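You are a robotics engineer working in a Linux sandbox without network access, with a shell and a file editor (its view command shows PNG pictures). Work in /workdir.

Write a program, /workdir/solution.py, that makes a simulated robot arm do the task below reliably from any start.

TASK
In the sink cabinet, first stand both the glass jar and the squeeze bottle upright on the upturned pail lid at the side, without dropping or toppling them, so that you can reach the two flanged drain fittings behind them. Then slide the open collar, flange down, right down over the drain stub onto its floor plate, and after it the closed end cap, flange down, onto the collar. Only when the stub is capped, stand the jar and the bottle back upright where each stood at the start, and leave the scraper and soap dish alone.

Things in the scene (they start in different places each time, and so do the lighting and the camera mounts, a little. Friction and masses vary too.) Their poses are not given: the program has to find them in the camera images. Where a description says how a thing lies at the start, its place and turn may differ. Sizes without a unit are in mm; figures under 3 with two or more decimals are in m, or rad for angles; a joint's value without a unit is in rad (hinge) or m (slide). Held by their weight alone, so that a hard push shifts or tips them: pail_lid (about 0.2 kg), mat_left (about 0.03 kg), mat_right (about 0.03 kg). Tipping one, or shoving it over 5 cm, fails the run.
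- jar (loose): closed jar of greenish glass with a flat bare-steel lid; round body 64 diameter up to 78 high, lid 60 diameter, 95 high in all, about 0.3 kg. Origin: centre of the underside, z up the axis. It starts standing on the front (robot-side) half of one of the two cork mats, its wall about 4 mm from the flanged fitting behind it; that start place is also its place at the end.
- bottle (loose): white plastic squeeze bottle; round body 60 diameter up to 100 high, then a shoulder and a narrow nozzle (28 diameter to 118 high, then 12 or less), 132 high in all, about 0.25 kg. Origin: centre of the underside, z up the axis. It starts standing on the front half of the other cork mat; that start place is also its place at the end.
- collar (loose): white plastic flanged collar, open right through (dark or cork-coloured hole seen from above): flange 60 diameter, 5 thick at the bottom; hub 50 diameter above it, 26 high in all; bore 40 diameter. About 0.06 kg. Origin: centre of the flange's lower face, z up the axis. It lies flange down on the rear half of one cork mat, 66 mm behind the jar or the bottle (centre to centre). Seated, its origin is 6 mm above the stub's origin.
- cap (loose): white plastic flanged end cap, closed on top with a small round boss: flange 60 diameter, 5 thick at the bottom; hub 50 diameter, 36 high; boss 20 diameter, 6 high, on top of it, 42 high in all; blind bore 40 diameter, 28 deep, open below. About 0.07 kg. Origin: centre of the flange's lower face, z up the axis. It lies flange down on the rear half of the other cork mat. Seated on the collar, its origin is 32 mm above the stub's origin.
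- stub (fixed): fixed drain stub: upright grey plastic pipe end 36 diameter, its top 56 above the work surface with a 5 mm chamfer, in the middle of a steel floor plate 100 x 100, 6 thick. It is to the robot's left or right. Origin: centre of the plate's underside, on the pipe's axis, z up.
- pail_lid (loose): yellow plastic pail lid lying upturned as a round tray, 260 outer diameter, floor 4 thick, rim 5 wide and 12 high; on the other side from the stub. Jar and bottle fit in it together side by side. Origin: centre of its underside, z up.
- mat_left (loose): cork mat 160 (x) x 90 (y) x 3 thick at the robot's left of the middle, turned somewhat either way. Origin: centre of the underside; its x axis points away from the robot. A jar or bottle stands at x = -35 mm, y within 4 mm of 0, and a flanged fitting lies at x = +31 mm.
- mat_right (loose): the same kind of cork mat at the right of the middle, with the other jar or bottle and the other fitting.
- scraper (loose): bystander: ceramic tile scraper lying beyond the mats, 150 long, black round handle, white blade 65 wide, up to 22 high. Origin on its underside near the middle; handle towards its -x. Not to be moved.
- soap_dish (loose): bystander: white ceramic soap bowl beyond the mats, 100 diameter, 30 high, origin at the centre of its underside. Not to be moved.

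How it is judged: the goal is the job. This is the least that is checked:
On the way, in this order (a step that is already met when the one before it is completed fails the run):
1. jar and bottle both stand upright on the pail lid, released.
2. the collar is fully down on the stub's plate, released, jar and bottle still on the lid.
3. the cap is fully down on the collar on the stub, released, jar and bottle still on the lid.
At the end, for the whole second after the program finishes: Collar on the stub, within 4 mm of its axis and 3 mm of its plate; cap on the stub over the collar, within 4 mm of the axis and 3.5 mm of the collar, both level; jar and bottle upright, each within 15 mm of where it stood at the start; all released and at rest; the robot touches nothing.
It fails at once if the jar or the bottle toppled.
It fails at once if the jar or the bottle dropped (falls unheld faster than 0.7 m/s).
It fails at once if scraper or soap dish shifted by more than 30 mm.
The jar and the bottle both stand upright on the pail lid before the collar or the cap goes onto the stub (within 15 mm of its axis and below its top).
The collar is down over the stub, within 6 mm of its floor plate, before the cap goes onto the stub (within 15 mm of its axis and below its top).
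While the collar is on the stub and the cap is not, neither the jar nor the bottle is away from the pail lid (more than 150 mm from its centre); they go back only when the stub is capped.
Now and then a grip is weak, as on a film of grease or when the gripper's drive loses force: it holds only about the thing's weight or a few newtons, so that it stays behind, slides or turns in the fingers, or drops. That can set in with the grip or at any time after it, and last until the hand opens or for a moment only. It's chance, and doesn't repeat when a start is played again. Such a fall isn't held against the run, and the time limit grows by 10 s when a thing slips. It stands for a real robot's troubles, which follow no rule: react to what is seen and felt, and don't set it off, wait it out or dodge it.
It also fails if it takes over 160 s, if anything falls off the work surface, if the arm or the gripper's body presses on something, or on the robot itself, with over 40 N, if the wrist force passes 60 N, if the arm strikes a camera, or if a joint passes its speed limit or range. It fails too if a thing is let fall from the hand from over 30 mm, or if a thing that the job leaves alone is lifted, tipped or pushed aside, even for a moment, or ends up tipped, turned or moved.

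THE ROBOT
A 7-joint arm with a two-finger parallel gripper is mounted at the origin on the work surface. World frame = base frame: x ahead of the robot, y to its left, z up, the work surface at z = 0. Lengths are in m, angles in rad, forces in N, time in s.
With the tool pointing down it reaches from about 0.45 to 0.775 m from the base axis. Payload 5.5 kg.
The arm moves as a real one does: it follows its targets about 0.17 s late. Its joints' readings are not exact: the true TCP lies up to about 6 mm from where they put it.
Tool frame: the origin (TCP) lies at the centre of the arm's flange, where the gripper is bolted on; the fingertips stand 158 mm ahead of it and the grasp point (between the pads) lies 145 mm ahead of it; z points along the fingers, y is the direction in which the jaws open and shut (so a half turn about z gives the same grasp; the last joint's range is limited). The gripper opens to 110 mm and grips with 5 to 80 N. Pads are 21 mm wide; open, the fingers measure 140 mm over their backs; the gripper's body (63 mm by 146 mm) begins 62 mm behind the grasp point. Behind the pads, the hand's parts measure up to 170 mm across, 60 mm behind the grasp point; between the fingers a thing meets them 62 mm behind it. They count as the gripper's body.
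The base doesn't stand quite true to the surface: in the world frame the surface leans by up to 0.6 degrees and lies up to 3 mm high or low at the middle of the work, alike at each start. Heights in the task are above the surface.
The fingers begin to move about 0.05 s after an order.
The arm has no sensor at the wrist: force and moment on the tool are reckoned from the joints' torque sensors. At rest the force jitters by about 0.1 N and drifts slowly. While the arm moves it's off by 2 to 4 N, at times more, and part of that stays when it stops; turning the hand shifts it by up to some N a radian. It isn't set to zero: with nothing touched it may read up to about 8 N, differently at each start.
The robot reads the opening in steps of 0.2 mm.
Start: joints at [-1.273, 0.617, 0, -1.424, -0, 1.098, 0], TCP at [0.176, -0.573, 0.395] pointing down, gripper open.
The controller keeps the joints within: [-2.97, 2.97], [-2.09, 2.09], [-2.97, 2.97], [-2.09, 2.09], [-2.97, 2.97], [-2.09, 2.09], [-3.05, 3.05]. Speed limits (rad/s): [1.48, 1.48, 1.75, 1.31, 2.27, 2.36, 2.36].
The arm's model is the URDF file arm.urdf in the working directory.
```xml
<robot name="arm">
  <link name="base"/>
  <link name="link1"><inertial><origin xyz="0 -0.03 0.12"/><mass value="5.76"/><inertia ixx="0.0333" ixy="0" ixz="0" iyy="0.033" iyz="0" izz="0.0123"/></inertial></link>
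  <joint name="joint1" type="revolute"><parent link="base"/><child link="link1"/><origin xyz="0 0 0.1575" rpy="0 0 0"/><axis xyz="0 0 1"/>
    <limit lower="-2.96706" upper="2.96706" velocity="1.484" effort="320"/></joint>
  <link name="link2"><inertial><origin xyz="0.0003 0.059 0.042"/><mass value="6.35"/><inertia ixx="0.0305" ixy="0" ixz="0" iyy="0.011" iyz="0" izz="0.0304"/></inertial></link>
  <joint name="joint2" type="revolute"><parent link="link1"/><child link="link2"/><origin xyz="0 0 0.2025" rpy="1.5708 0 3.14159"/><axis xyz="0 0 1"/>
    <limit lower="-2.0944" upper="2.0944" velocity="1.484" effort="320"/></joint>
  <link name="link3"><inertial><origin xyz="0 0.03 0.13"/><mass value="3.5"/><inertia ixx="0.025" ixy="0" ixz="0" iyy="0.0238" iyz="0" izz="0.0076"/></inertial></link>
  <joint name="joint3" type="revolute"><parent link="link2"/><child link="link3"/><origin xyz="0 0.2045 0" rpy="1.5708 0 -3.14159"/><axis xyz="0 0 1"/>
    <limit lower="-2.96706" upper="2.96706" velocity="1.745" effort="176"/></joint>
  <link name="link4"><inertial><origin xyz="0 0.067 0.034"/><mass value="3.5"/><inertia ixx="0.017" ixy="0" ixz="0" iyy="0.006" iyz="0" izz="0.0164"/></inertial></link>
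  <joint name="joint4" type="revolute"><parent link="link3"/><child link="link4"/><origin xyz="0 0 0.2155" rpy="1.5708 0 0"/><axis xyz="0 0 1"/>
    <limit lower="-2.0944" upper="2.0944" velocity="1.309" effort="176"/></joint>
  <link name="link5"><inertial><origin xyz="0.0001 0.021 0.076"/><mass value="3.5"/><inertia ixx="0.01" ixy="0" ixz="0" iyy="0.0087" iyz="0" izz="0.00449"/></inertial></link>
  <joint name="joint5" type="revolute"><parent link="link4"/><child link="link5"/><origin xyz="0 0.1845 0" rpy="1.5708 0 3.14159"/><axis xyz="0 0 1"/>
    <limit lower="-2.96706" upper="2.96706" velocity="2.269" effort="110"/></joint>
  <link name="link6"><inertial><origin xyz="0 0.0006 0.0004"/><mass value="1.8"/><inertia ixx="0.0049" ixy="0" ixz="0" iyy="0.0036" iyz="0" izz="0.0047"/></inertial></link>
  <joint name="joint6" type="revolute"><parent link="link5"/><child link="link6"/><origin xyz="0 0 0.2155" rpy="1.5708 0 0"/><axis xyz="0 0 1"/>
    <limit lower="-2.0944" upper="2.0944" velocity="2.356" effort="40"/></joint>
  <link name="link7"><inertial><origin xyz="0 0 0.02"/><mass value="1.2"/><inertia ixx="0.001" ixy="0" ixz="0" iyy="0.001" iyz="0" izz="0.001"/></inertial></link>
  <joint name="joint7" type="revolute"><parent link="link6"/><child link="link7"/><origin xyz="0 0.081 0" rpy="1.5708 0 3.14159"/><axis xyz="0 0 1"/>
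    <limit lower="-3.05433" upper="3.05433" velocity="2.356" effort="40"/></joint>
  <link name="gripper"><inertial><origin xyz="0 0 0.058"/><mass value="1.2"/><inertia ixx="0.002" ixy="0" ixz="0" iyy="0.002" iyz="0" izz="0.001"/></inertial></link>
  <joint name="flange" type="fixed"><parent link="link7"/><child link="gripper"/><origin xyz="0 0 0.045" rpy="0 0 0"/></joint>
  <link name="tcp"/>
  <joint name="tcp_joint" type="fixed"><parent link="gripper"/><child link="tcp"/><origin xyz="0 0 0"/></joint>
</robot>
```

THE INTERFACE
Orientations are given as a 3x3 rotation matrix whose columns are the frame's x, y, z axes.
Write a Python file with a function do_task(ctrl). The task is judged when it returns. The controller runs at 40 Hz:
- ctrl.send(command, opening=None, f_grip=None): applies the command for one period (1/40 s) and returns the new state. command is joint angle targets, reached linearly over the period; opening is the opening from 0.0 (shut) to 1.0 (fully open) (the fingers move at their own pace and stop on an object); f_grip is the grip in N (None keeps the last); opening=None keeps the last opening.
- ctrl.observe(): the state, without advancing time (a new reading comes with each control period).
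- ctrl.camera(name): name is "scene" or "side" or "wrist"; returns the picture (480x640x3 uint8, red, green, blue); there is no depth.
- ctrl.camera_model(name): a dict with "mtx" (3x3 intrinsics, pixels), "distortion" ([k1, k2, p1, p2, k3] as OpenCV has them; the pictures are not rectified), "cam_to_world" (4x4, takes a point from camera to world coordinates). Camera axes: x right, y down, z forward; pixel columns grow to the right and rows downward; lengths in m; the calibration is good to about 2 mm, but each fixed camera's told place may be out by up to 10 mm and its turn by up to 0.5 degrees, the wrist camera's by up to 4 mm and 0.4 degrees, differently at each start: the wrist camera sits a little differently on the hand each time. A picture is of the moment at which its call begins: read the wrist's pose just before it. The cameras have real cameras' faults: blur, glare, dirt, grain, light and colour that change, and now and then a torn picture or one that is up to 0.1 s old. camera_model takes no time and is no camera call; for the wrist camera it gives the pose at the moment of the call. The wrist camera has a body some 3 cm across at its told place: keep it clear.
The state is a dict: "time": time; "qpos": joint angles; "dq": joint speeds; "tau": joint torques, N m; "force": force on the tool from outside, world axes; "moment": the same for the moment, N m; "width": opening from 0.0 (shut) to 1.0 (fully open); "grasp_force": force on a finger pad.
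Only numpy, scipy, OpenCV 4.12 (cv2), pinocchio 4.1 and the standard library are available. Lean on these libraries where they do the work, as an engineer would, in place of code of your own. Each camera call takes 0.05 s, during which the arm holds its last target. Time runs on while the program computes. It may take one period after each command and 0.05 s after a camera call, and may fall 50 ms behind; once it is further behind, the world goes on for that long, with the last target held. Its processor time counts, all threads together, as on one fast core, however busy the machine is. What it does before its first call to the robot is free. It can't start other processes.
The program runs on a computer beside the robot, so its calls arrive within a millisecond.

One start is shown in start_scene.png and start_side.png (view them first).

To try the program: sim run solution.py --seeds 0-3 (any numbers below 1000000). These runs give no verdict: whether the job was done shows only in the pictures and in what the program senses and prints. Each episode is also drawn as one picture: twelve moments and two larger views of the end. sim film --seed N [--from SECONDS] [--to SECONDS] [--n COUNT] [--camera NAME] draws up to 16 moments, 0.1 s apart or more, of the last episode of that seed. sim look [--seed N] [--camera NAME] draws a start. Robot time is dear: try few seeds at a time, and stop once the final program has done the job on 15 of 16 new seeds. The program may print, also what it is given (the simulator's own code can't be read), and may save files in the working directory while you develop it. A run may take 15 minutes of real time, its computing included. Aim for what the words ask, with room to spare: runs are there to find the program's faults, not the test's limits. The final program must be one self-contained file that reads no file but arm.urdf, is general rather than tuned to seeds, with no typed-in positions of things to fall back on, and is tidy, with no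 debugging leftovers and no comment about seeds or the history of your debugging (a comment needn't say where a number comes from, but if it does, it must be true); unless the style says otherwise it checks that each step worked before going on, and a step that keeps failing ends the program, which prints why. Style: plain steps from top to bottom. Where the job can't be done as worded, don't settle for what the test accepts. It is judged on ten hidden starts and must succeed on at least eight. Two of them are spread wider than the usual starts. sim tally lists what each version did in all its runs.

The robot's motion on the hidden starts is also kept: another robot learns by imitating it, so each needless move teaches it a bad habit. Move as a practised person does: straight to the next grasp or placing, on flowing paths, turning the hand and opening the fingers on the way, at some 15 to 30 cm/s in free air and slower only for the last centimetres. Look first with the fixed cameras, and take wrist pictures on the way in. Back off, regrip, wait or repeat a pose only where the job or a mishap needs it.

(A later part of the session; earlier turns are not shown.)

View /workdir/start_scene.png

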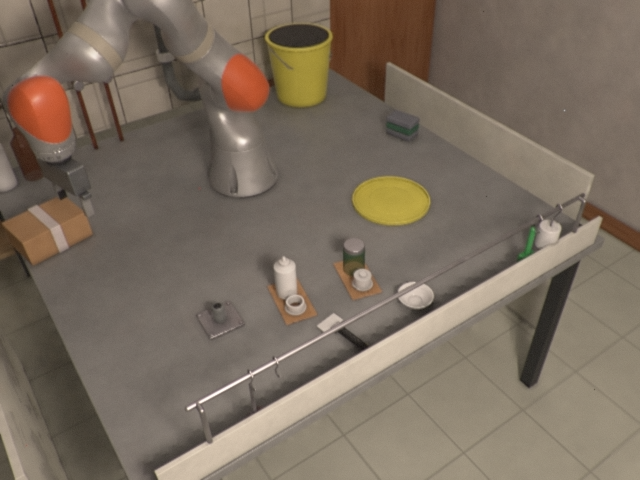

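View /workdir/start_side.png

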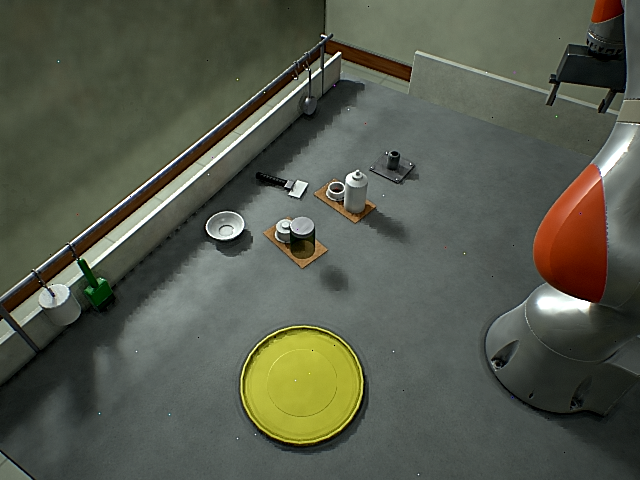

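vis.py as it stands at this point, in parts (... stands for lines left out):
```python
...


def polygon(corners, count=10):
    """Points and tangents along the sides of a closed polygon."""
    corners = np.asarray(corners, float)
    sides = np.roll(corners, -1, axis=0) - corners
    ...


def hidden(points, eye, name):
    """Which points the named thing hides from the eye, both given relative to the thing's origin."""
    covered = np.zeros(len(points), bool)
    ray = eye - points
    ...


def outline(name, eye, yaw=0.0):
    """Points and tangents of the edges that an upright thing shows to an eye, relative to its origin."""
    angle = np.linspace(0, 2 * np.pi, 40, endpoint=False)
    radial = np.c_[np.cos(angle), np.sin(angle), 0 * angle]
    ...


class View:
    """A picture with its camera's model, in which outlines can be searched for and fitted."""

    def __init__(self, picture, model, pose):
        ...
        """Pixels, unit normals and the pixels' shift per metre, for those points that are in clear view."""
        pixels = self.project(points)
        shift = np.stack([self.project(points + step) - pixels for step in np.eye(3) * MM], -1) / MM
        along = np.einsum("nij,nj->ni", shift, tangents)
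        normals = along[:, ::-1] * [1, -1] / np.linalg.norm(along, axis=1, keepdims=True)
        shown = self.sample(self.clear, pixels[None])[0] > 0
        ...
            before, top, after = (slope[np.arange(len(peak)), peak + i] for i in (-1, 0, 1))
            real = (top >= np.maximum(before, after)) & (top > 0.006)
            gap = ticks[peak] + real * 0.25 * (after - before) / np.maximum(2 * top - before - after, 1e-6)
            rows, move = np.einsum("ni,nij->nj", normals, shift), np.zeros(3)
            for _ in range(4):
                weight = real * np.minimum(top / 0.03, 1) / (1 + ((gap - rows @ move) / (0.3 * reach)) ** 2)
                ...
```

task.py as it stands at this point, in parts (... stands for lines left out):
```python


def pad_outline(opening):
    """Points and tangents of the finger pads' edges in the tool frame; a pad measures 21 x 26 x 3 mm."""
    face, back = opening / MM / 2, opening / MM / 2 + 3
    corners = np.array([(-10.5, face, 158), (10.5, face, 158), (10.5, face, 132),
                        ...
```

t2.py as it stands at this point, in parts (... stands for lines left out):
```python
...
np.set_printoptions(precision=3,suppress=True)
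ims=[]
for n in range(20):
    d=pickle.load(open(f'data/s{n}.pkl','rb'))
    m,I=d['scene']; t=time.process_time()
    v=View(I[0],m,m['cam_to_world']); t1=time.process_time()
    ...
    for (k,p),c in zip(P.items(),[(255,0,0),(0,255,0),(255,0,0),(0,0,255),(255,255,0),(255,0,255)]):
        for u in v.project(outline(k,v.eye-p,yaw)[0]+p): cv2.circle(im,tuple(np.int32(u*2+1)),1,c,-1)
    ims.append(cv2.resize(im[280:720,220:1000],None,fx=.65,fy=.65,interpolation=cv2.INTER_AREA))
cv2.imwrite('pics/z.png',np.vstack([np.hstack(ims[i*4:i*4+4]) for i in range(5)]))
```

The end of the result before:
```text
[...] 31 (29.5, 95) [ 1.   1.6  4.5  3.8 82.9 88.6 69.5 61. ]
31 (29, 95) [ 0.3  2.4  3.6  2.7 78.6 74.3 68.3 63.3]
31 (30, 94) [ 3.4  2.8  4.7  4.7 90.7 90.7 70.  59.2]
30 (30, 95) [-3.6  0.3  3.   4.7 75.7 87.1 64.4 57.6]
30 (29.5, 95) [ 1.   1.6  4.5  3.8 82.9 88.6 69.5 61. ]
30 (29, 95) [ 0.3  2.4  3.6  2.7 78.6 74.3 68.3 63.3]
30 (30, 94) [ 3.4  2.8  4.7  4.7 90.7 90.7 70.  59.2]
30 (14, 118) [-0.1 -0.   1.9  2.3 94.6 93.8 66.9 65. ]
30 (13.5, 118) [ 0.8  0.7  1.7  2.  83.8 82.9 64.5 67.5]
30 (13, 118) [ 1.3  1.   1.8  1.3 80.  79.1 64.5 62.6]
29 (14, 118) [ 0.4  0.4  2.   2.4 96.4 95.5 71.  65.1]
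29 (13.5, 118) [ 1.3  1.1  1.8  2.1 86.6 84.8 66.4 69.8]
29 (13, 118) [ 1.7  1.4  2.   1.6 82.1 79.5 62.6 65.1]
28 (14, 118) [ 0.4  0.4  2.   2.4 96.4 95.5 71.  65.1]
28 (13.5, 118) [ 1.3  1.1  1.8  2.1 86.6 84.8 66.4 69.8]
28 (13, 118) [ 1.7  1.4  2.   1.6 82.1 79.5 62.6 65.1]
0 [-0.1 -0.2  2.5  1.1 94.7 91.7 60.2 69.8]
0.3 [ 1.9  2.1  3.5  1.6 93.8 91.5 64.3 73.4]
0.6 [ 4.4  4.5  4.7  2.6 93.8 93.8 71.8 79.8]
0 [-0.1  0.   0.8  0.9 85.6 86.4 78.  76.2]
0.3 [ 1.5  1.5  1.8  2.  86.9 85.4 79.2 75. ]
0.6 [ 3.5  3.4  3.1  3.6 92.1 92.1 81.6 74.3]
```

```bash
cd /workdir; cat > solution.py <<'E'
"""Clears the jar and the bottle onto the pail lid, caps the drain stub and puts the two back.

A fixed camera gives every thing's rough place. On the way in, the wrist camera fits the thing's known
outline for its exact place, and while it is carried the same fit tells whether it slips. The arm moves
by smooth strokes that overlap in time. The job's steps are in do_task, at the end.
"""
import cv2
import numpy as np
import pinocchio as pin

cv2.setNumThreads(1)

MM = 1e-3
UP = np.array([0.0, 0.0, 1.0])

# The robot.
PERIOD, LAG = 0.025, 0.17
FULL_OPENING = 0.110
GRASP_POINT = 0.145                     # ahead of the flange
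WRIST_LENGTH = 0.271                    # from the wrist's centre to the grasp point
FINGERTIP = 0.013                       # ahead of the grasp point
MIN_REACH = 0.42                        # nearer than this the elbow's range ends unless the tool leans
TOOL_DOWN = np.diag([-1.0, 1.0, -1.0])  # the wrist camera then sits on the side away from the base
CARRY_GRIP, LANDING_GRIP, HARD_GRIP = 25.0, 10.0, 50.0

# Round things as stacks of (radius, bottom, top), and the edge rings (radius, height) seen on them, in mm.
SOLIDS = {
    "jar": [(32, 0, 78), (30, 78, 95)],
    "bottle": [(30, 0, 100), (14, 100, 118), (6, 118, 132)],
    "collar": [(29.7, 0, 5), (24.7, 5, 26)],
    "cap": [(29.7, 0, 5), (24.7, 5, 36), (10, 36, 42)],
    "stub": [(18, 6, 56)],
    "lid": [(130, 0, 12)],
}
RINGS = {
    "jar": [(32, 0), (29.7, 95)],
    "bottle": [(30, 0), (30, 100), (13.7, 118)],
    "collar": [(29.7, 0), (29.7, 5), (24.7, 26), (20, 26)],
    "cap": [(29.7, 0), (29.7, 5), (24.7, 36), (10, 42)],
    "stub": [(18, 6), (11, 56)],
    "lid": [(130, 12)],
}
RADIUS = {name: stack[0][0] * MM for name, stack in SOLIDS.items()}
HEIGHT = {name: stack[-1][2] * MM for name, stack in SOLIDS.items()}
GRIP_WIDTH = {"jar": 0.064, "bottle": 0.060, "collar": 0.050, "cap": 0.050}
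GRIP_HEIGHT = {"jar": 0.060, "bottle": 0.084, "collar": 0.022, "cap": 0.025}
SEAT_HEIGHT = {"collar": 0.006, "cap": 0.032}
MAT_TOP, LID_FLOOR = 0.003, 0.004
GOOD_MATCH = 0.35
TRIES = 4


class Mishap(Exception):
    """A step went wrong and can be tried again."""


class Failure(Exception):
    """The job can't go on."""


def turn(yaw):
    return pin.exp3(yaw * UP)


def bearing(point):
    return np.arctan2(point[1], point[0])


def level(vectors):
    """Length seen from above."""
    return np.hypot(vectors[..., 0], vectors[..., 1])


# ------------------------------------------------------------------------------------------------ seeing

def polygon(corners, count):
    """Points and tangents along the sides of a closed polygon."""
    sides = np.roll(corners, -1, axis=0) - corners
    share = np.linspace(0.1, 0.9, count)[:, None, None]
    return (corners + share * sides).reshape(-1, 3), np.tile(sides, (count, 1))


def pad_outline(opening):
    """Points and tangents of the finger pads' edges in the tool frame; a pad measures 21 x 26 x 3 mm."""
    face = opening / MM / 2
    corners = MM * np.array([(-10.5, face, 158), (10.5, face, 158), (10.5, face, 132),
                             (10.5, face + 3, 132), (-10.5, face + 3, 132), (-10.5, face + 3, 158)])
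    return tuple(np.vstack(part) for part in zip(polygon(corners, 10), polygon(corners * [1, -1, 1], 10)))


def hidden(points, eye, name):
    """Which points the named thing hides from the eye, both given relative to the thing's origin."""
    covered = np.zeros(len(points), bool)
    ray = eye - points
    nearest = -(points[:, :2] * ray[:, :2]).sum(1) / level(ray) ** 2
    for radius, bottom, top in np.array(SOLIDS[name]) * MM:
        enter, leave = np.maximum((bottom - points[:, 2]) / ray[:, 2], 0), (top - points[:, 2]) / ray[:, 2]
        closest = points + np.clip(nearest, enter, leave)[:, None] * ray
        covered |= (leave > enter + 1e-4) & (level(closest) < radius - 0.4 * MM)
    return covered


def outline(name, eye, plate_yaw=0.0):
    """Points and tangents of the edges that an upright thing shows to an eye, relative to its origin."""
    angle = np.linspace(0, 2 * np.pi, 40, endpoint=False)
    radial, around = np.c_[np.cos(angle), np.sin(angle), 0 * angle], np.c_[-np.sin(angle), np.cos(angle), 0 * angle]
    parts = [((radius * radial + height * UP) * MM, around) for radius, height in RINGS[name]]
    for radius, bottom, top in np.array(SOLIDS[name]) * MM:
        if level(eye) > 1.5 * radius and top - bottom > 20 * MM:
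            heights = np.arange(bottom + 3 * MM, top - 4 * MM, 6 * MM)[:, None] * UP
            for side in (-1, 1):
                grazing = turn(bearing(eye) + side * np.arccos(radius / level(eye)))[:, 0]
                parts.append((heights + radius * grazing, np.tile(UP, (len(heights), 1))))
    if name == "stub":
        plate = MM * np.array([(50, 50, 6), (-50, 50, 6), (-50, -50, 6), (50, -50, 6)])
        parts.append(polygon(plate @ turn(plate_yaw).T, 14))
    points, tangents = (np.vstack(part) for part in zip(*parts))
    shown = ~hidden(points, eye, name)
    return points[shown], tangents[shown]


def sample(image, pixels):
    return cv2.remap(image, pixels.astype(np.float32), None, cv2.INTER_LINEAR)


class View:
    """A picture with its camera's model, in which outlines can be searched for and fitted."""

    def __init__(self, picture, model, pose):
        self.mtx, self.distortion, self.pose, self.eye = model["mtx"], model["distortion"], pose, pose[:3, 3]
        self.log = cv2.LUT(picture, np.log(np.arange(256, dtype=np.float32) + 15))
        shade_and_hue = cv2.transform(self.log, np.float32([[0.25, 0.6, 0.15], [0.35, 0, -0.35]]))
        smooth = cv2.GaussianBlur(shade_and_hue, (5, 5), 0.9)
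        self.gx, self.gy = (cv2.Sobel(smooth, -1, dx, 1 - dx, scale=1 / 8) for dx in (1, 0))
        xx, xy, yy = (cv2.transform(a * b, np.float32([[1, 1]]))
                      for a, b in ((self.gx, self.gx), (self.gx, self.gy), (self.gy, self.gy)))
        strength = xx + yy + 0.015 ** 2
        self.direction = cv2.merge([(xx - yy) / strength, 2 * xy / strength])  # of edges, as the doubled angle
        self.clear = np.ones(picture.shape[:2], np.uint8)

    def project(self, points):
        """As cv2.projectPoints, which is too slow here because it also works out derivatives."""
        local = (points - self.eye) @ self.pose[:3, :3]
        x, y = (local[..., i] / np.maximum(local[..., 2], 0.01) for i in (0, 1))
        k1, k2, p1, p2, k3 = self.distortion
        r2 = np.minimum(x * x + y * y, 1.5)
        gain = 1 + r2 * (k1 + r2 * (k2 + r2 * k3))
        bent = np.stack([x * gain + 2 * p1 * x * y + p2 * (r2 + 2 * x * x),
                         y * gain + 2 * p2 * x * y + p1 * (r2 + 2 * y * y)], -1)
        return bent * np.diag(self.mtx)[:2] + self.mtx[:2, 2]

    def edges(self, shape, place):
        """Pixels, unit normals and the pixels' shift per metre, for the outline's points in clear view."""
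        points, tangents = shape
        pixels = self.project(points + place)
        shift = np.stack([self.project(points + place + step) - pixels for step in np.eye(3) * MM], -1) / MM
        along = np.einsum("nij,nj->ni", shift, tangents)
        normals = along[:, ::-1] * [1, -1] / (level(along)[:, None] + 1e-9)
        shown = sample(self.clear, pixels[None])[0] > 0
        return pixels[shown], normals[shown], shift[shown]

    def search(self, shape, guess, reach, step, axes=np.eye(3)[:2]):
        """The best match (up to 1) of the outline when shifted along two axes, and the place where it is."""
        pixels, normals, shift = self.edges(shape, guess)
        if len(pixels) < 25:
            return 0.0, guess
        ticks = np.arange(-round(reach / step), round(reach / step) + 1) * step
        offsets = np.dstack(np.meshgrid(ticks, ticks)).reshape(-1, 2) @ axes
        moved = np.float32(offsets) @ np.float32(shift.reshape(-1, 3).T) + np.float32(pixels.ravel())
        found = sample(self.direction, moved.reshape(len(offsets), -1, 2)).reshape(len(offsets), -1)
        wanted = np.c_[normals[:, 0] ** 2 - normals[:, 1] ** 2, 2 * normals.prod(1)]
        match = np.einsum("ij,j->i", found, np.float32(wanted.ravel())) / len(pixels)
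        return float(match.max()), guess + offsets[match.argmax()]

    def fit(self, shape, guess):
        """Draws the outline onto the nearest edges by reweighted least squares and returns its place."""
        place, stiffness = guess, np.eye(3) / (2.5 * MM) ** 2
        for reach in (5, 3, 2):
            pixels, normals, shift = self.edges(shape, place)
            if len(pixels) < 25:
                break
            ticks = np.arange(-reach, reach + 0.1, 0.5)
            probes = pixels[:, None] + ticks[:, None] * normals[:, None]
            slope = level(sample(self.gx, probes) * normals[:, :1, None] + sample(self.gy, probes) * normals[:, 1:, None])
            peak = slope[:, 1:-1].argmax(1) + 1
            before, top, after = (slope[np.arange(len(peak)), peak + i] for i in (-1, 0, 1))
            real = (top >= np.maximum(before, after)) & (top > 0.006)
            gap = ticks[peak] + real * 0.25 * (after - before) / np.maximum(2 * top - before - after, 1e-6)
            rows, move = np.einsum("ni,nij->nj", normals, shift), np.zeros(3)
            for _ in range(4):
                weight = real * np.minimum(top / 0.03, 1) / (1 + ((gap - rows @ move) / (0.3 * reach)) ** 2)
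                move = np.linalg.solve(rows.T * weight @ rows + stiffness,
                                       rows.T * weight @ gap + stiffness @ (guess - place))
            place = place + move
        return place


def best(results):
    return max(results, key=lambda result: result[0])


class Survey:
    """Rough places of all things, from a fixed camera's picture resampled as a plan of the arm's reach."""
    CELL = 4 * MM

    def __init__(self, view):
        self.view, self.places, self.matches = view, {}, {}
        self.grid = np.dstack(np.meshgrid(np.arange(0.1, 0.82, self.CELL), np.arange(-0.82, 0.82, self.CELL), [0.0]))
        self.reachable = (level(self.grid) > 0.36) & (level(self.grid) < 0.8)
        self.log = cv2.GaussianBlur(view.log, (3, 3), 0)
        floor = self.plan(MAT_TOP)
        self.surface = np.median(floor[self.reachable], axis=0)
        red, green, blue = (floor - self.surface).transpose(2, 0, 1)
        self.find_lid(np.float32((green - blue > 0.3) & (green - blue > 1.5 * (red - green))))
        self.find_things_on_mats(np.clip(np.minimum(red - green - 0.04, (red - blue) / 2 - 0.06) / 0.08, 0, 1))
        self.find_stub()

    def plan(self, height):
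        return sample(self.log, self.view.project(self.grid + height * UP))

    def peak(self, score):
        return self.grid.reshape(-1, 3)[score.argmax()]

    def away(self, place, distance):
        return level(self.grid - place) > distance

    def match(self, name, guess, reach, plate_yaw=0.0):
        return self.view.search(outline(name, self.view.eye - guess, plate_yaw), guess, reach, 2 * MM)

    def shade(self, place, low, high):
        """Mean brightness along a thing's axis."""
        return sample(self.log, self.view.project(place + np.linspace(low, high, 12)[:, None] * UP)[None]).mean()

    def find_lid(self, yellow):
        size = round(2 * RADIUS["lid"] / self.CELL)
        disc = np.float32(cv2.getStructuringElement(cv2.MORPH_ELLIPSE, (size, size)))
        rough = self.peak(cv2.filter2D(yellow, -1, disc) * self.reachable)
        self.matches["lid"], self.places["lid"] = self.match("lid", rough, 0.02)

    def find_things_on_mats(self, cork):
        """Finds two white fittings with a mat's shape of cork around them, and what stands before each."""
        cork = np.float32(cork * self.away(self.places["lid"], 0.145))
        white = cv2.blur(np.clip((self.plan(0.015) - self.surface).min(2) / 0.15, 0, 1), (9, 9))
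        patch = np.dstack(np.meshgrid(*[np.arange(-34, 35) * self.CELL] * 2, [0.0]))
        yaws, scores = np.radians(np.arange(-60, 61, 6)), []
        for yaw in yaws:
            x, y, _ = (patch @ turn(yaw)).transpose(2, 0, 1) / MM
            outside = np.maximum(np.abs(x + 31) - 80, np.abs(y) - 45)
            bare = (outside < 0) & (np.hypot(x, y) > 28) & (np.hypot(x + 66, y) > 28)
            kernel = np.float32(bare) - ((outside > 2) & (outside < 15))
            scores.append(cv2.filter2D(cork, -1, kernel) * (0.3 + white) * self.reachable)
        score, fronts, rears = np.max(scores, axis=0), [], []
        for _ in range(2):
            rears.append(self.peak(score) + MAT_TOP * UP)
            yaw = yaws[np.argmax([each.flat[score.argmax()] for each in scores])]
            fronts.append(rears[-1] - 0.066 * turn(yaw)[:, 0])
            score *= self.away(rears[-1], 0.1) & self.away(fronts[-1], 0.1)
        fronts.sort(key=lambda place: self.shade(place, 0.05, 0.09))  # the jar is darker than the bottle
        rears.sort(key=lambda place: self.shade(place, 0.018, 0.034))  # the collar's bore is darker than the cap
        for name, rough in zip(("jar", "bottle", "collar", "cap"), fronts + rears):
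            self.matches[name], self.places[name] = self.match(name, rough, 0.016)

    def find_stub(self):
        """Tries the stub's outline at the darkest dots, one of which is the pipe's mouth."""
        dark = cv2.morphologyEx(self.plan(HEIGHT["stub"]).mean(2), cv2.MORPH_BLACKHAT, np.ones((9, 9), np.uint8))
        dark = cv2.GaussianBlur(dark, (0, 0), 1.5) * self.reachable * (self.grid[..., 1] * self.places["lid"][1] < 0)
        for place in self.places.values():
            dark *= self.away(place, 0.085)
        results = []
        for _ in range(8):
            rough = self.peak(dark)
            dark *= self.away(rough, 0.03)
            results += [(*self.match("stub", rough, 0.008, yaw), yaw) for yaw in np.radians(np.arange(0, 90, 10))]
        _, rough, rough_yaw = best(results)
        self.matches["stub"], self.places["stub"], self.plate_yaw = best(
            (*self.match("stub", rough, 0.004, yaw), yaw) for yaw in rough_yaw + np.radians(np.arange(-7, 8)))


# ------------------------------------------------------------------------------------------------ moving

def progress(length, speed, ramp):
    """The share of a smooth stroke that is done after each period."""
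    pace = np.convolve(np.ones(int(length / speed / PERIOD) + 1), np.hanning(round(ramp / PERIOD) + 2)[1:-1])
    return np.cumsum(pace) / pace.sum()


class Arm:
    """Moves the grasp point, tool down. A pose is (x, y, z, twist); twist turns the hand from facing outwards."""

    def __init__(self, ctrl):
        self.model = pin.buildModelFromUrdf("arm.urdf")
        self.data, self.tcp = self.model.createData(), self.model.getFrameId("tcp")
        self.ctrl, self.state = ctrl, ctrl.observe()
        self.joints = np.array(self.state["qpos"])
        self.target = np.r_[self.point(), -self.joints[6]]
        self.plan = np.zeros((0, 4))  # the target's change in each of the coming periods
        self.clock = 0.0
        self.opening, self.grip = FULL_OPENING, CARRY_GRIP

    def tool(self, joints=None):
        pin.framesForwardKinematics(self.model, self.data, np.array(self.state["qpos"] if joints is None else joints))
        return self.data.oMf[self.tcp].homogeneous

    def point(self):
        return (self.tool() @ [0, 0, GRASP_POINT, 1])[:3]

    def width(self):
        return self.state["width"] * FULL_OPENING

    def goal(self):
        return self.target + self.plan.sum(0)

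    def add(self, changes, delay):
        """Lays a stroke over those already planned and returns the clock time of its end."""
        start = max(round(delay / PERIOD), 0)
        end = start + len(changes)
        self.plan = np.pad(self.plan, ((0, max(end - len(self.plan), 0)), (0, 0)))
        self.plan[start:end, :changes.shape[1]] += changes
        return self.clock + end * PERIOD

    def shift(self, change, speed=0.15, ramp=0.4, delay=0.0):
        shares = progress(np.linalg.norm(change), speed, ramp)
        return self.add(np.outer(np.diff(shares, prepend=0), change), delay)

    def halt(self):
        self.plan = self.plan[:0]

    def advance(self, periods):
        self.target, self.plan = self.target + self.plan[:periods].sum(0), self.plan[periods:]
        self.clock += periods * PERIOD

    def step(self):
        self.advance(1)
        point, outwards = self.target[:3], turn(bearing(self.target))
        lean = np.clip((MIN_REACH - level(point)) / WRIST_LENGTH, 0, 0.3)
        rotation = outwards @ pin.exp3(np.array([0, lean, 0.0])) @ turn(self.target[3]) @ TOOL_DOWN
        wanted = pin.SE3(rotation, point - GRASP_POINT * rotation[:, 2])
        used = [0, 1, 3, 5, 6]  # the elbow stays in the upright plane through the tool
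        for _ in range(3):
            error = pin.log6(pin.SE3(self.tool(self.joints)).actInv(wanted)).vector
            jacobian = pin.computeFrameJacobian(self.model, self.data, self.joints, self.tcp)[:, used]
            self.joints[used] += np.linalg.solve(jacobian.T @ jacobian + 1e-4 * np.eye(5), jacobian.T @ error)
        self.joints = np.clip(self.joints, self.model.lowerPositionLimit + 0.01, self.model.upperPositionLimit - 0.01)
        self.state = self.ctrl.send(self.joints.copy(), self.opening / FULL_OPENING, self.grip)

    def run_until(self, time):
        while self.clock < time - PERIOD / 2:
            self.step()

    def run(self, seconds):
        self.run_until(self.clock + seconds)

    def finish(self):
        self.run(len(self.plan) * PERIOD + LAG)


# ------------------------------------------------------------------------------------------------ handling

class Robot:
    """Knows where the things are, and picks them up and puts them down."""

    def __init__(self, ctrl):
        self.ctrl, self.arm = ctrl, Arm(ctrl)
        self.places, self.plate_yaw = {}, 0.0
        self.homes = {}        # where each thing was first seen from close by
        self.held = None
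        self.origin = None     # where the held thing was taken from
        self.hang = None       # the held thing's origin relative to the grasp point, along the tool's axes
        self.hang_bias = None  # what the camera made of that at the grasp, less what it was
        self.wrist = ctrl.camera_model("wrist")
        self.mount = np.linalg.inv(self.arm.tool()) @ self.wrist["cam_to_world"]

    # Looking.

    def survey(self):
        for camera in ("scene", "scene", "side"):
            model = self.ctrl.camera_model(camera)
            picture = np.sort([self.ctrl.camera(camera) for _ in range(3)], axis=0)[1]
            survey = Survey(View(picture, model, model["cam_to_world"]))
            dbg("survey", survey.matches)
            if min(survey.matches.values()) > 0.25:
                self.places, self.plate_yaw = survey.places, survey.plate_yaw
                return
        raise Failure(f"the fixed cameras don't show the {min(survey.matches, key=survey.matches.get)}")

    def calibrate_wrist_camera(self):
        """Shifts the camera's told place on the hand so that the finger pads appear where they are."""
        pads = pad_outline(self.arm.width())
        for _ in range(TRIES):
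            view = View(self.ctrl.camera("wrist"), self.wrist, self.mount)
            match, rough = best(view.search(pads, z * MM * UP, 6 * MM, 0.5 * MM) for z in range(-4, 5, 2))
            if match > 0.6:
                self.mount[:3, 3] -= view.fit(pads, rough)
                dbg("init", self.mount, dict(self.places), self.plate_yaw)
                return
        raise Failure("the wrist camera doesn't show the finger pads")

    def look(self):
        """A wrist picture with the hand masked out. The strokes under way keep their pace."""
        tool, half = self.arm.tool(), self.arm.width() / 2
        view = View(self.ctrl.camera("wrist"), self.wrist, tool @ self.mount)
        self.arm.advance(2)
        fingers = [((-0.0115, 0.0115), (side * half, side * (half + 0.015)), (0.09, 0.159)) for side in (-1, 1)]
        body = ((-0.033, 0.0), (-0.07, 0.07), (0.075, 0.085))
        for block in fingers + [body]:
            corners = np.array(np.meshgrid(*block)).reshape(3, -1).T @ tool[:3, :3].T + tool[:3, 3]
            cv2.fillConvexPoly(view.clear, cv2.convexHull(np.int32(view.project(corners))), 0)
        return view

    def shape(self, view, name, place):
        """The part of a thing's outline that the held thing and the stub with its fittings don't hide."""
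        points, tangents = outline(name, view.eye - place, self.plate_yaw)
        shown = np.ones(len(points), bool)
        for other, where in self.places.items():
            if other not in (name, "lid") and (other == self.held or level(where - self.places["stub"]) < 0.01):
                shown &= ~hidden(points + place - where, view.eye - where, other)
        return (points[shown], tangents[shown]) if shown.any() else (points, tangents)

    def locate(self, view, name, guesses, reach, axes=np.eye(3)[:2]):
        """The thing's place near one of the guesses, or None if it isn't seen there."""
        match, place = best(view.search(self.shape(view, name, guess), guess, reach, 1.5 * MM, axes) for guess in guesses)
        for _ in range(2):
            place = view.fit(self.shape(view, name, place), place)
        match, _ = view.search(self.shape(view, name, place), place, 0, MM)
        dbg("loc", name, guesses[0], place, match, 0, self.arm.point())
        return place if match > GOOD_MATCH else None

    def home_in(self, name):
        """Steers by wrist pictures of a thing until two agree, since a single one may be old or torn."""
        sightings = []
        for _ in range(8):
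            self.track_held()
            view = self.look()
            place = self.locate(view, name, [self.places[name]], 0.03)
            if place is not None:
                self.arm.shift((place - self.places[name]) * [1, 1, 0], 0.1, 0.3)
                self.places[name] = place
                if any(level(place - other) < 1.5 * MM and abs(place[2] - other[2]) < 3 * MM for other in sightings):
                    return view
                sightings.append(place)
            self.wait(0.05)
        raise Mishap(f"the {name} is not where it was expected")

    def check_fittings(self, view):
        """Swaps the names of collar and cap if the nearer one clearly looks like the other from close by."""
        seen, other = sorted(SEAT_HEIGHT, key=lambda name: level(self.places[name] - view.eye))
        place = self.places[seen]
        right, wrong = (view.search(self.shape(view, name, place), place, 0.012, 1.5 * MM)[0] for name in (seen, other))
        dbg("kind", seen, right, wrong)
        if wrong > max(right + 0.1, GOOD_MATCH):
            self.places[seen], self.places[other] = self.places[other], place

    def find_again(self, name):
        """Looks for a thing around its last known place, first from here and then from higher up."""
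        arm = self.arm
        ticks = np.arange(-3, 4) * 0.04
        guesses = np.dstack(np.meshgrid(ticks, ticks, [0.0])).reshape(-1, 3) + self.places[name]
        guesses[:, 2] = self.homes.get(name, self.places[name])[2]
        taken = np.array([place for other, place in self.places.items() if other not in (name, "lid")])
        guesses = [guess for guess in guesses if level(taken - guess).min() > 0.04]
        if name in SEAT_HEIGHT:
            guesses += [self.places["stub"] + height * UP for height in np.arange(SEAT_HEIGHT[name], 0.06, 0.008)]
        for height in (HEIGHT[name] + 0.05, 0.2, 0.28):
            arm.shift(max(height - arm.goal()[2], 0) * UP)
            arm.finish()
            view = self.look()
            matches = [view.search(self.shape(view, name, guess), guess, 0.022, 2 * MM) for guess in guesses
                       if sample(view.clear, view.project(guess[None, None]))[0, 0]]
            match, rough = best(matches + [(0.0, None)])
            if match > 0.25:
                place = self.locate(view, name, [rough], 0.006)
                if place is not None and view.search(self.shape(view, name, place), place, 0, MM)[0] > 0.5:
                    self.places[name] = place
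                    return
        raise Failure(f"the {name} is nowhere to be seen standing upright")

    # Minding the held thing.

    def track_held(self):
        if self.held:
            self.places[self.held] = self.arm.point() + self.arm.tool()[:3, :3] @ self.hang

    def see_held(self):
        """Measures how the held thing hangs in the fingers. Returns how far it has sunk, or None if unseen."""
        self.track_held()
        view, axes, guess = self.look(), self.arm.tool()[:3, :3], self.places[self.held]
        for depths in ((0,), (0.02, 0.04, 0.06)):
            place = self.locate(view, self.held, [guess - depth * UP for depth in depths], 0.012, axes.T[[0, 2]])
            if place is not None:
                change = (place - guess) @ axes - self.hang_bias
                self.hang = self.hang + change
                self.track_held()
                return change[2]
        return None

    def step(self):
        """One period, feeling whether the fingers still hold the thing's body."""
        self.arm.step()
        if self.held:
            self.track_held()
            if self.arm.width() < GRIP_WIDTH[self.held] - 0.007:
                raise Mishap(f"the {self.held} slipped from the pads")

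    def wait(self, seconds):
        for _ in range(round(seconds / PERIOD)):
            self.step()

    def carry_until(self, time):
        """Goes on with the planned strokes. If the thing slides down, grips harder and lifts it as much."""
        while self.arm.clock < time - 0.1:
            self.wait(min(0.4, time - 0.05 - self.arm.clock))
            sunk = self.see_held() or 0.0
            if sunk > 4 * MM:
                print(f"the {self.held} slid {sunk / MM:.0f} mm in the fingers")
                self.arm.grip = HARD_GRIP
                self.arm.shift(sunk * UP, ramp=0.25)

    # Travelling.

    def hand_goal(self, spot):
        """Where the grasp point must be for the held thing to be at the spot."""
        return spot - turn(bearing(spot)) @ TOOL_DOWN @ self.hang

    def safe_heights(self, path):
        """For each point of a path, the lowest height of the grasp point that clears all things."""
        parts = [(0.055 if self.held else 0.07, FINGERTIP), (0.095, -0.06)]  # radius, depth under the grasp point
        if self.held:
            parts.append((RADIUS[self.held], self.hang[2]))
        heights = np.full(len(path), 0.04 + max(depth for _, depth in parts))  # above scraper and soap dish
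        for name, place in self.places.items():
            for radius, depth in parts if name != self.held else []:
                close = level(path - place) < RADIUS[name] + radius + 0.012
                heights[close] = np.maximum(heights[close], place[2] + HEIGHT[name] + depth + 0.018)
        return heights

    def fly(self, goal, twist=0.0):
        """Plans a flowing rise, crossing and descent to the goal. Returns the clock time of arrival."""
        arm, start = self.arm, self.arm.goal()
        change = np.r_[goal[:2] - start[:2], 0, twist - start[3]]
        outwards = np.r_[turn(bearing(start[:3] + goal))[:, 0], 0]
        nearest = min(MIN_REACH + 0.02, level(start), level(goal)) - MM
        shares = progress(level(change) + 0.1 * abs(change[3]), 0.27, 0.55)[:, None]
        for bow in np.arange(0, 0.3, 0.01):  # straight, unless that leads too close to the base
            path = start + shares * change + 4 * shares * (1 - shares) * bow * outwards
            if level(path).min() >= nearest:
                break
        heights = self.safe_heights(path[:, :3])
        top = max(heights.max(), goal[2], start[2])
        delay = 0.0
        if top > start[2] + MM:
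            delay = max(0.55 * (arm.shift((top - start[2]) * UP, 0.2) - arm.clock), 0.45 if self.held else 0.0)
        arrival = arm.add(np.diff(path, axis=0, prepend=start[None]), delay)
        if top > goal[2] + MM:
            passed = delay + PERIOD * np.max(np.flatnonzero(heights > goal[2] + MM), initial=0) - 0.15
            speed = min((top - goal[2]) / max(arrival - arm.clock - passed - 0.4, 0.05), 0.18)
            arrival = max(arrival, arm.shift((goal[2] - top) * UP, speed, delay=passed))
        return arrival

    def free_twist(self, name):
        """The least turn of the hand at which its open fingers clear the neighbours of a thing."""
        place = self.places[name]
        tips = place[2] + GRIP_HEIGHT[name] - FINGERTIP

        def room(twist):
            fingers = place + np.outer([-1, 1], turn(bearing(place) + twist)[:, 1]) * (GRIP_WIDTH[name] / 2 + 0.025)
            return min([0.022] + [level(fingers - where).min() - RADIUS[other] for other, where in self.places.items()
                                  if other not in (name, "lid") and where[2] + HEIGHT[other] > tips])
        return max(np.radians([0, 30, -30, 60, -60, 90, -90]), key=room)

    # Picking up and putting down.

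    def pick(self, name):
        arm, expected = self.arm, self.places[name]
        opening = GRIP_WIDTH[name] + 0.038
        arrival = arm.clock + 0.2
        if level(arm.goal()[:3] - expected) > 0.01:
            arrival = self.fly(expected + (HEIGHT[name] + FINGERTIP + 0.025) * UP, self.free_twist(name))
        arm.run_until(arrival - 0.8)
        arm.opening = opening
        arm.run_until(arrival - 0.45)
        view = self.home_in(name)
        place = self.places[name]
        if not self.homes:  # the fixed camera's error is much the same for all things
            self.places.update({other: where + place - expected for other, where in self.places.items() if other != name})
            self.check_fittings(view)
        self.homes.setdefault(name, place)
        arm.shift(place + GRIP_HEIGHT[name] * UP - arm.goal()[:3], 0.16)
        arm.run(len(arm.plan) * PERIOD + 0.075)

        arm.opening, arm.grip = 0.0, CARRY_GRIP
        arm.step()
        point, axes = arm.point(), arm.tool()[:3, :3]
        seen = self.locate(self.look(), name, [place], 0.006)
        self.hang = (place - point) @ axes
        self.hang_bias = np.array([0, 0, 0.0 if seen is None else np.clip((seen - place) @ axes[:, 2], -4 * MM, 4 * MM)])
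        for _ in range(20):
            arm.step()
            if arm.state["grasp_force"] > 0.5 * CARRY_GRIP:
                break
        self.hang[2] += arm.point()[2] - point[2]
        if abs(arm.width() - GRIP_WIDTH[name]) > 0.005:
            raise Mishap(f"the fingers closed to {arm.width() / MM:.0f} mm on the {name}")
        self.held, self.origin = name, place

    def carry(self, spot, lead):
        """Lifts the held thing, sees that it comes along and carries it until `lead` seconds short of the spot."""
        arrival = self.fly(self.hand_goal(spot))
        self.wait(0.3)
        sunk = 0.0
        for _ in range(2):
            self.wait(0.075)
            sunk += self.see_held() or 0.0
            if sunk > 4 * MM:
                raise Mishap(f"the {self.held} stayed behind")
        self.carry_until(arrival - lead)

    def lower(self, spot, speed):
        """Lowers the held thing until it touches, and says how far above the spot that was."""
        arm = self.arm
        change = self.hand_goal(spot) - arm.goal()[:3]
        if abs(arm.goal()[3]) < 1e-6:
            arm.shift(change * [1, 1, 0], 0.1, 0.3)
        descent = max(-change[2] - 7 * MM, 0)
        slow = arm.shift(-descent * UP, speed) - 0.3
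        end = arm.shift((change[2] + descent - 8 * MM) * UP, 0.018, 0.2, slow - arm.clock) + LAG
        forces = [arm.state["force"][2]]
        while arm.clock < end and forces[-1] - np.median(forces[-8:]) < 5:
            if self.places[self.held][2] - spot[2] < 0.02 or self.held in SEAT_HEIGHT:
                arm.grip = LANDING_GRIP  # the pads then give way before the force grows large
            self.step()
            forces.append(arm.state["force"][2])
        arm.halt()
        arm.target[2] = arm.point()[2] + 0.5 * MM
        dbg("touch", self.places[self.held] - spot, forces[-1] - np.median(forces[-8:]))
        if self.places[self.held][2] - spot[2] > 5 * MM:
            arm.run(0.15)
            self.see_held()
        return self.places[self.held][2] - spot[2]

    def release(self, name):
        self.held = None
        self.arm.opening, self.arm.grip = GRIP_WIDTH[name] + 0.038, CARRY_GRIP
        self.arm.run(0.125)

    def stand(self, spot):
        self.carry(spot + 0.065 * UP, 0.45)
        if self.lower(spot, 0.14) > 0.01:
            raise Mishap(f"the {self.held} met something on the way down")

    def seat(self):
        self.carry(self.places["stub"] + (HEIGHT["stub"] + 0.022) * UP, 0.5)
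        self.home_in("stub")
        self.see_held()
        if self.lower(self.seat_of(self.held), 0.06) > 0.006:
            raise Mishap(f"the {self.held} stuck on the stub")

    def seat_of(self, name):
        return self.places["stub"] + SEAT_HEIGHT[name] * UP

    def is_at(self, name, spot, tolerance):
        offset = self.places[name] - spot
        return level(offset) < tolerance and abs(offset[2]) < 0.008

    def confirm(self, name):
        """Sees that the released thing stands where it was let go."""
        for _ in range(3):
            place = self.locate(self.look(), name, [self.places[name]], 0.009)
            if place is not None:
                self.places[name] = np.r_[place[:2], self.places[name][2]]
                return
        raise Mishap(f"the {name} is not where it was let go")

    def recover(self, name):
        """Stops, stands a thing that is still in the fingers back where it came from, and finds it again."""
        arm = self.arm
        arm.halt()
        arm.run(0.25)
        if self.held and arm.state["grasp_force"] > 0.5 and arm.width() > (0.042 if name in SEAT_HEIGHT else 0.005):
            self.see_held()
            try:
                if level(self.places[name] - self.origin) > 0.015:
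                    arm.run_until(self.fly(self.hand_goal(self.origin + 0.04 * UP)) - 0.2)
                self.lower(np.r_[self.places[name][:2] if level(self.places[name] - self.origin) < 0.015
                                 else self.origin[:2], self.origin[2]], 0.06)
            except Mishap:
                arm.halt()
        self.release(name)
        arm.run(0.1)
        place = self.locate(self.look(), name, [self.places[name]], 0.015)
        if place is None:
            self.find_again(name)
        else:
            self.places[name] = place

    def move(self, name, put_down, done):
        """Picks a thing up and puts it down, again after a mishap, until it is seen where it belongs."""
        for _ in range(TRIES):
            try:
                self.pick(name)
                put_down()
                self.release(name)
                self.confirm(name)
            except Mishap as mishap:
                print(mishap)
                dbg("mishap", str(mishap))
                self.recover(name)
            if done():
                return
        raise Failure(f"the {name} is not in its place after {TRIES} tries")

    def move_to(self, name, spot, tolerance):
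        self.move(name, lambda: self.stand(spot()), lambda: self.is_at(name, spot(), tolerance))

    def stand_on_lid(self, name, side):
        """Side +1 is the lid's half that is further from the mats, -1 the nearer one."""
        def spot():
            lid = self.places["lid"]
            return lid + side * np.sign(lid[1]) * 0.063 * turn(bearing(lid))[:, 1] + LID_FLOOR * UP
        self.move_to(name, spot, 0.015)

    def fit_on_stub(self, name):
        self.move(name, self.seat, lambda: self.is_at(name, self.seat_of(name), 0.006))

    def stand_back(self, name):
        self.move_to(name, lambda: self.homes[name], 0.008)

    def withdraw(self, name):
        self.arm.shift((HEIGHT[name] - GRIP_HEIGHT[name] + FINGERTIP + 0.025) * UP)
        self.arm.finish()


def do_task(ctrl):
    robot = Robot(ctrl)
    try:
        robot.survey()
        robot.calibrate_wrist_camera()

        # The one nearer the lid goes first and furthest, so that neither is carried over the other.
        near, far = sorted(("jar", "bottle"), key=lambda name: -robot.places[name][1] * robot.places["lid"][1])
        robot.stand_on_lid(near, +1)
        robot.stand_on_lid(far, -1)

        robot.fit_on_stub("collar")
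        robot.fit_on_stub("cap")

        robot.stand_back(far)
        robot.stand_back(near)
        robot.withdraw(near)
        print("done: the stub is capped, and jar and bottle are back in their places")
    except Failure as failure:
        print(f"stopped: {failure}")
E
cat > t2.py <<'E'
from solution import *
import pickle,time,glob
np.set_printoptions(precision=3,suppress=True)
ims=[]
for n in range(20):
    d=pickle.load(open(f'data/s{n}.pkl','rb'))
    m,I=d['scene']; t=time.process_time()
    v=View(np.sort(I,axis=0)[1],m,m['cam_to_world']); t1=time.process_time()
    S=Survey(v);P,yaw,ma=S.places,S.plate_yaw,S.matches
    t2=time.process_time()
    m2,I2=d['side'];S2=Survey(View(np.sort(I2,axis=0)[1],m2,m2['cam_to_world']))
    print(n,round(t2-t,2),{k:round(x,2) for k,x in ma.items()},'side min %.2f'%min(S2.matches.values()),[int(level(S2.places[k]-P[k])*1000) for k in P])
    im=cv2.resize(I[0][:,:,::-1],None,fx=2,fy=2)
    for (k,p),c in zip(P.items(),[(255,0,0),(0,255,0),(255,0,0),(0,0,255),(255,255,0),(255,0,255)]):
        for u in v.project(outline(k,v.eye-p,yaw)[0]+p): cv2.circle(im,tuple(np.int32(u*2+1)),1,c,-1)
    ims.append(cv2.resize(im[280:720,220:1000],None,fx=.65,fy=.65,interpolation=cv2.INTER_AREA))
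cv2.imwrite('pics/z.png',np.vstack([np.hstack(ims[i*4:i*4+4]) for i in range(5)]))
E
python t2.py
```

View /workdir/pics/z.png

```text
0 0.63 {'lid': 0.92, 'jar': 0.76, 'bottle': 0.48, 'collar': 0.63, 'cap': 0.57, 'stub': 0.66} side min 0.10 [12, 10, 79, 186, 132, 25]
1 0.64 {'lid': 0.93, 'jar': 0.69, 'bottle': 0.52, 'collar': 0.69, 'cap': 0.58, 'stub': 0.6} side min 0.17 [10, 10, 49, 408, 316, 18]
2 0.55 {'lid': 0.96, 'jar': 0.72, 'bottle': 0.6, 'collar': 0.75, 'cap': 0.7, 'stub': 0.57} side min 0.10 [14, 18, 89, 72, 18, 18]
3 0.52 {'lid': 0.93, 'jar': 0.59, 'bottle': 0.55, 'collar': 0.64, 'cap': 0.59, 'stub': 0.75} side min 0.67 [12, 14, 5, 2, 4, 10]
4 0.55 {'lid': 0.94, 'jar': 0.64, 'bottle': 0.49, 'collar': 0.73, 'cap': 0.58, 'stub': 0.61} side min 0.14 [14, 80, 18, 84, 16, 20]
5 0.55 {'lid': 0.96, 'jar': 0.62, 'bottle': 0.61, 'collar': 0.77, 'cap': 0.7, 'stub': 0.8} side min 0.06 [194, 521, 20, 26, 596, 12]
6 0.57 {'lid': 0.93, 'jar': 0.54, 'bottle': 0.45, 'collar': 0.55, 'cap': 0.63, 'stub': 0.59} side min 0.09 [14, 6, 72, 191, 194, 12]
7 0.56 {'lid': 0.93, 'jar': 0.75, 'bottle': 0.49, 'collar': 0.66, 'cap': 0.61, 'stub': 0.56} side min 0.35 [6, 11, 15, 12, 16, 16]
8 0.52 {'lid': 0.95, 'jar': 0.43, 'bottle': 0.49, 'collar': 0.63, 'cap': 0.66, 'stub': 0.55} side min 0.56 [30, 36, 30, 26, 26, 34]
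9 0.57 {'lid': 0.94, 'jar': 0.52, 'bottle': 0.58, 'collar': 0.69, 'cap': 0.68, 'stub': 0.62} side min 0.38 [32, 161, 186, 16, 18, 7]
10 0.54 {'lid': 0.95, 'jar': 0.54, 'bottle': 0.54, 'collar': 0.62, 'cap': 0.59, 'stub': 0.69} side min 0.52 [14, 12, 10, 8, 10, 11]
11 0.53 {'lid': 0.94, 'jar': 0.57, 'bottle': 0.54, 'collar': 0.75, 'cap': 0.58, 'stub': 0.51} side min 0.45 [16, 19, 18, 23, 24, 23]
12 0.54 {'lid': 0.95, 'jar': 0.6, 'bottle': 0.51, 'collar': 0.72, 'cap': 0.6, 'stub': 0.71} side min 0.22 [35, 210, 229, 231, 213, 14]
13 0.52 {'lid': 0.94, 'jar': 0.65, 'bottle': 0.65, 'collar': 0.78, 'cap': 0.67, 'stub': 0.71} side min 0.11 [25, 194, 205, 204, 217, 10]
14 0.54 {'lid': 0.82, 'jar': 0.81, 'bottle': 0.73, 'collar': 0.77, 'cap': 0.8, 'stub': 0.66} side min 0.11 [5, 10, 15, 8, 2, 15]
15 0.63 {'lid': 0.96, 'jar': 0.69, 'bottle': 0.73, 'collar': 0.8, 'cap': 0.7, 'stub': 0.74} side min 0.10 [17, 276, 229, 206, 242, 249]
16 0.53 {'lid': 0.93, 'jar': 0.54, 'bottle': 0.54, 'collar': 0.75, 'cap': 0.68, 'stub': 0.58} side min 0.11 [15, 217, 199, 181, 200, 20]
17 0.32 {'lid': 0.95, 'jar': 0.63, 'bottle': 0.43, 'collar': 0.64, 'cap': 0.59, 'stub': 0.65} side min 0.13 [14, 58, 2, 185, 194, 10]
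18 0.3 {'lid': 0.96, 'jar': 0.46, 'bottle': 0.56, 'collar': 0.64, 'cap': 0.69, 'stub': 0.69} side min 0.22 [34, 218, 201, 15, 18, 16]
19 0.31 {'lid': 0.95, 'jar': 0.51, 'bottle': 0.6, 'collar': 0.76, 'cap': 0.69, 'stub': 0.45} side min 0.11 [20, 26, 30, 95, 31, 30]
```

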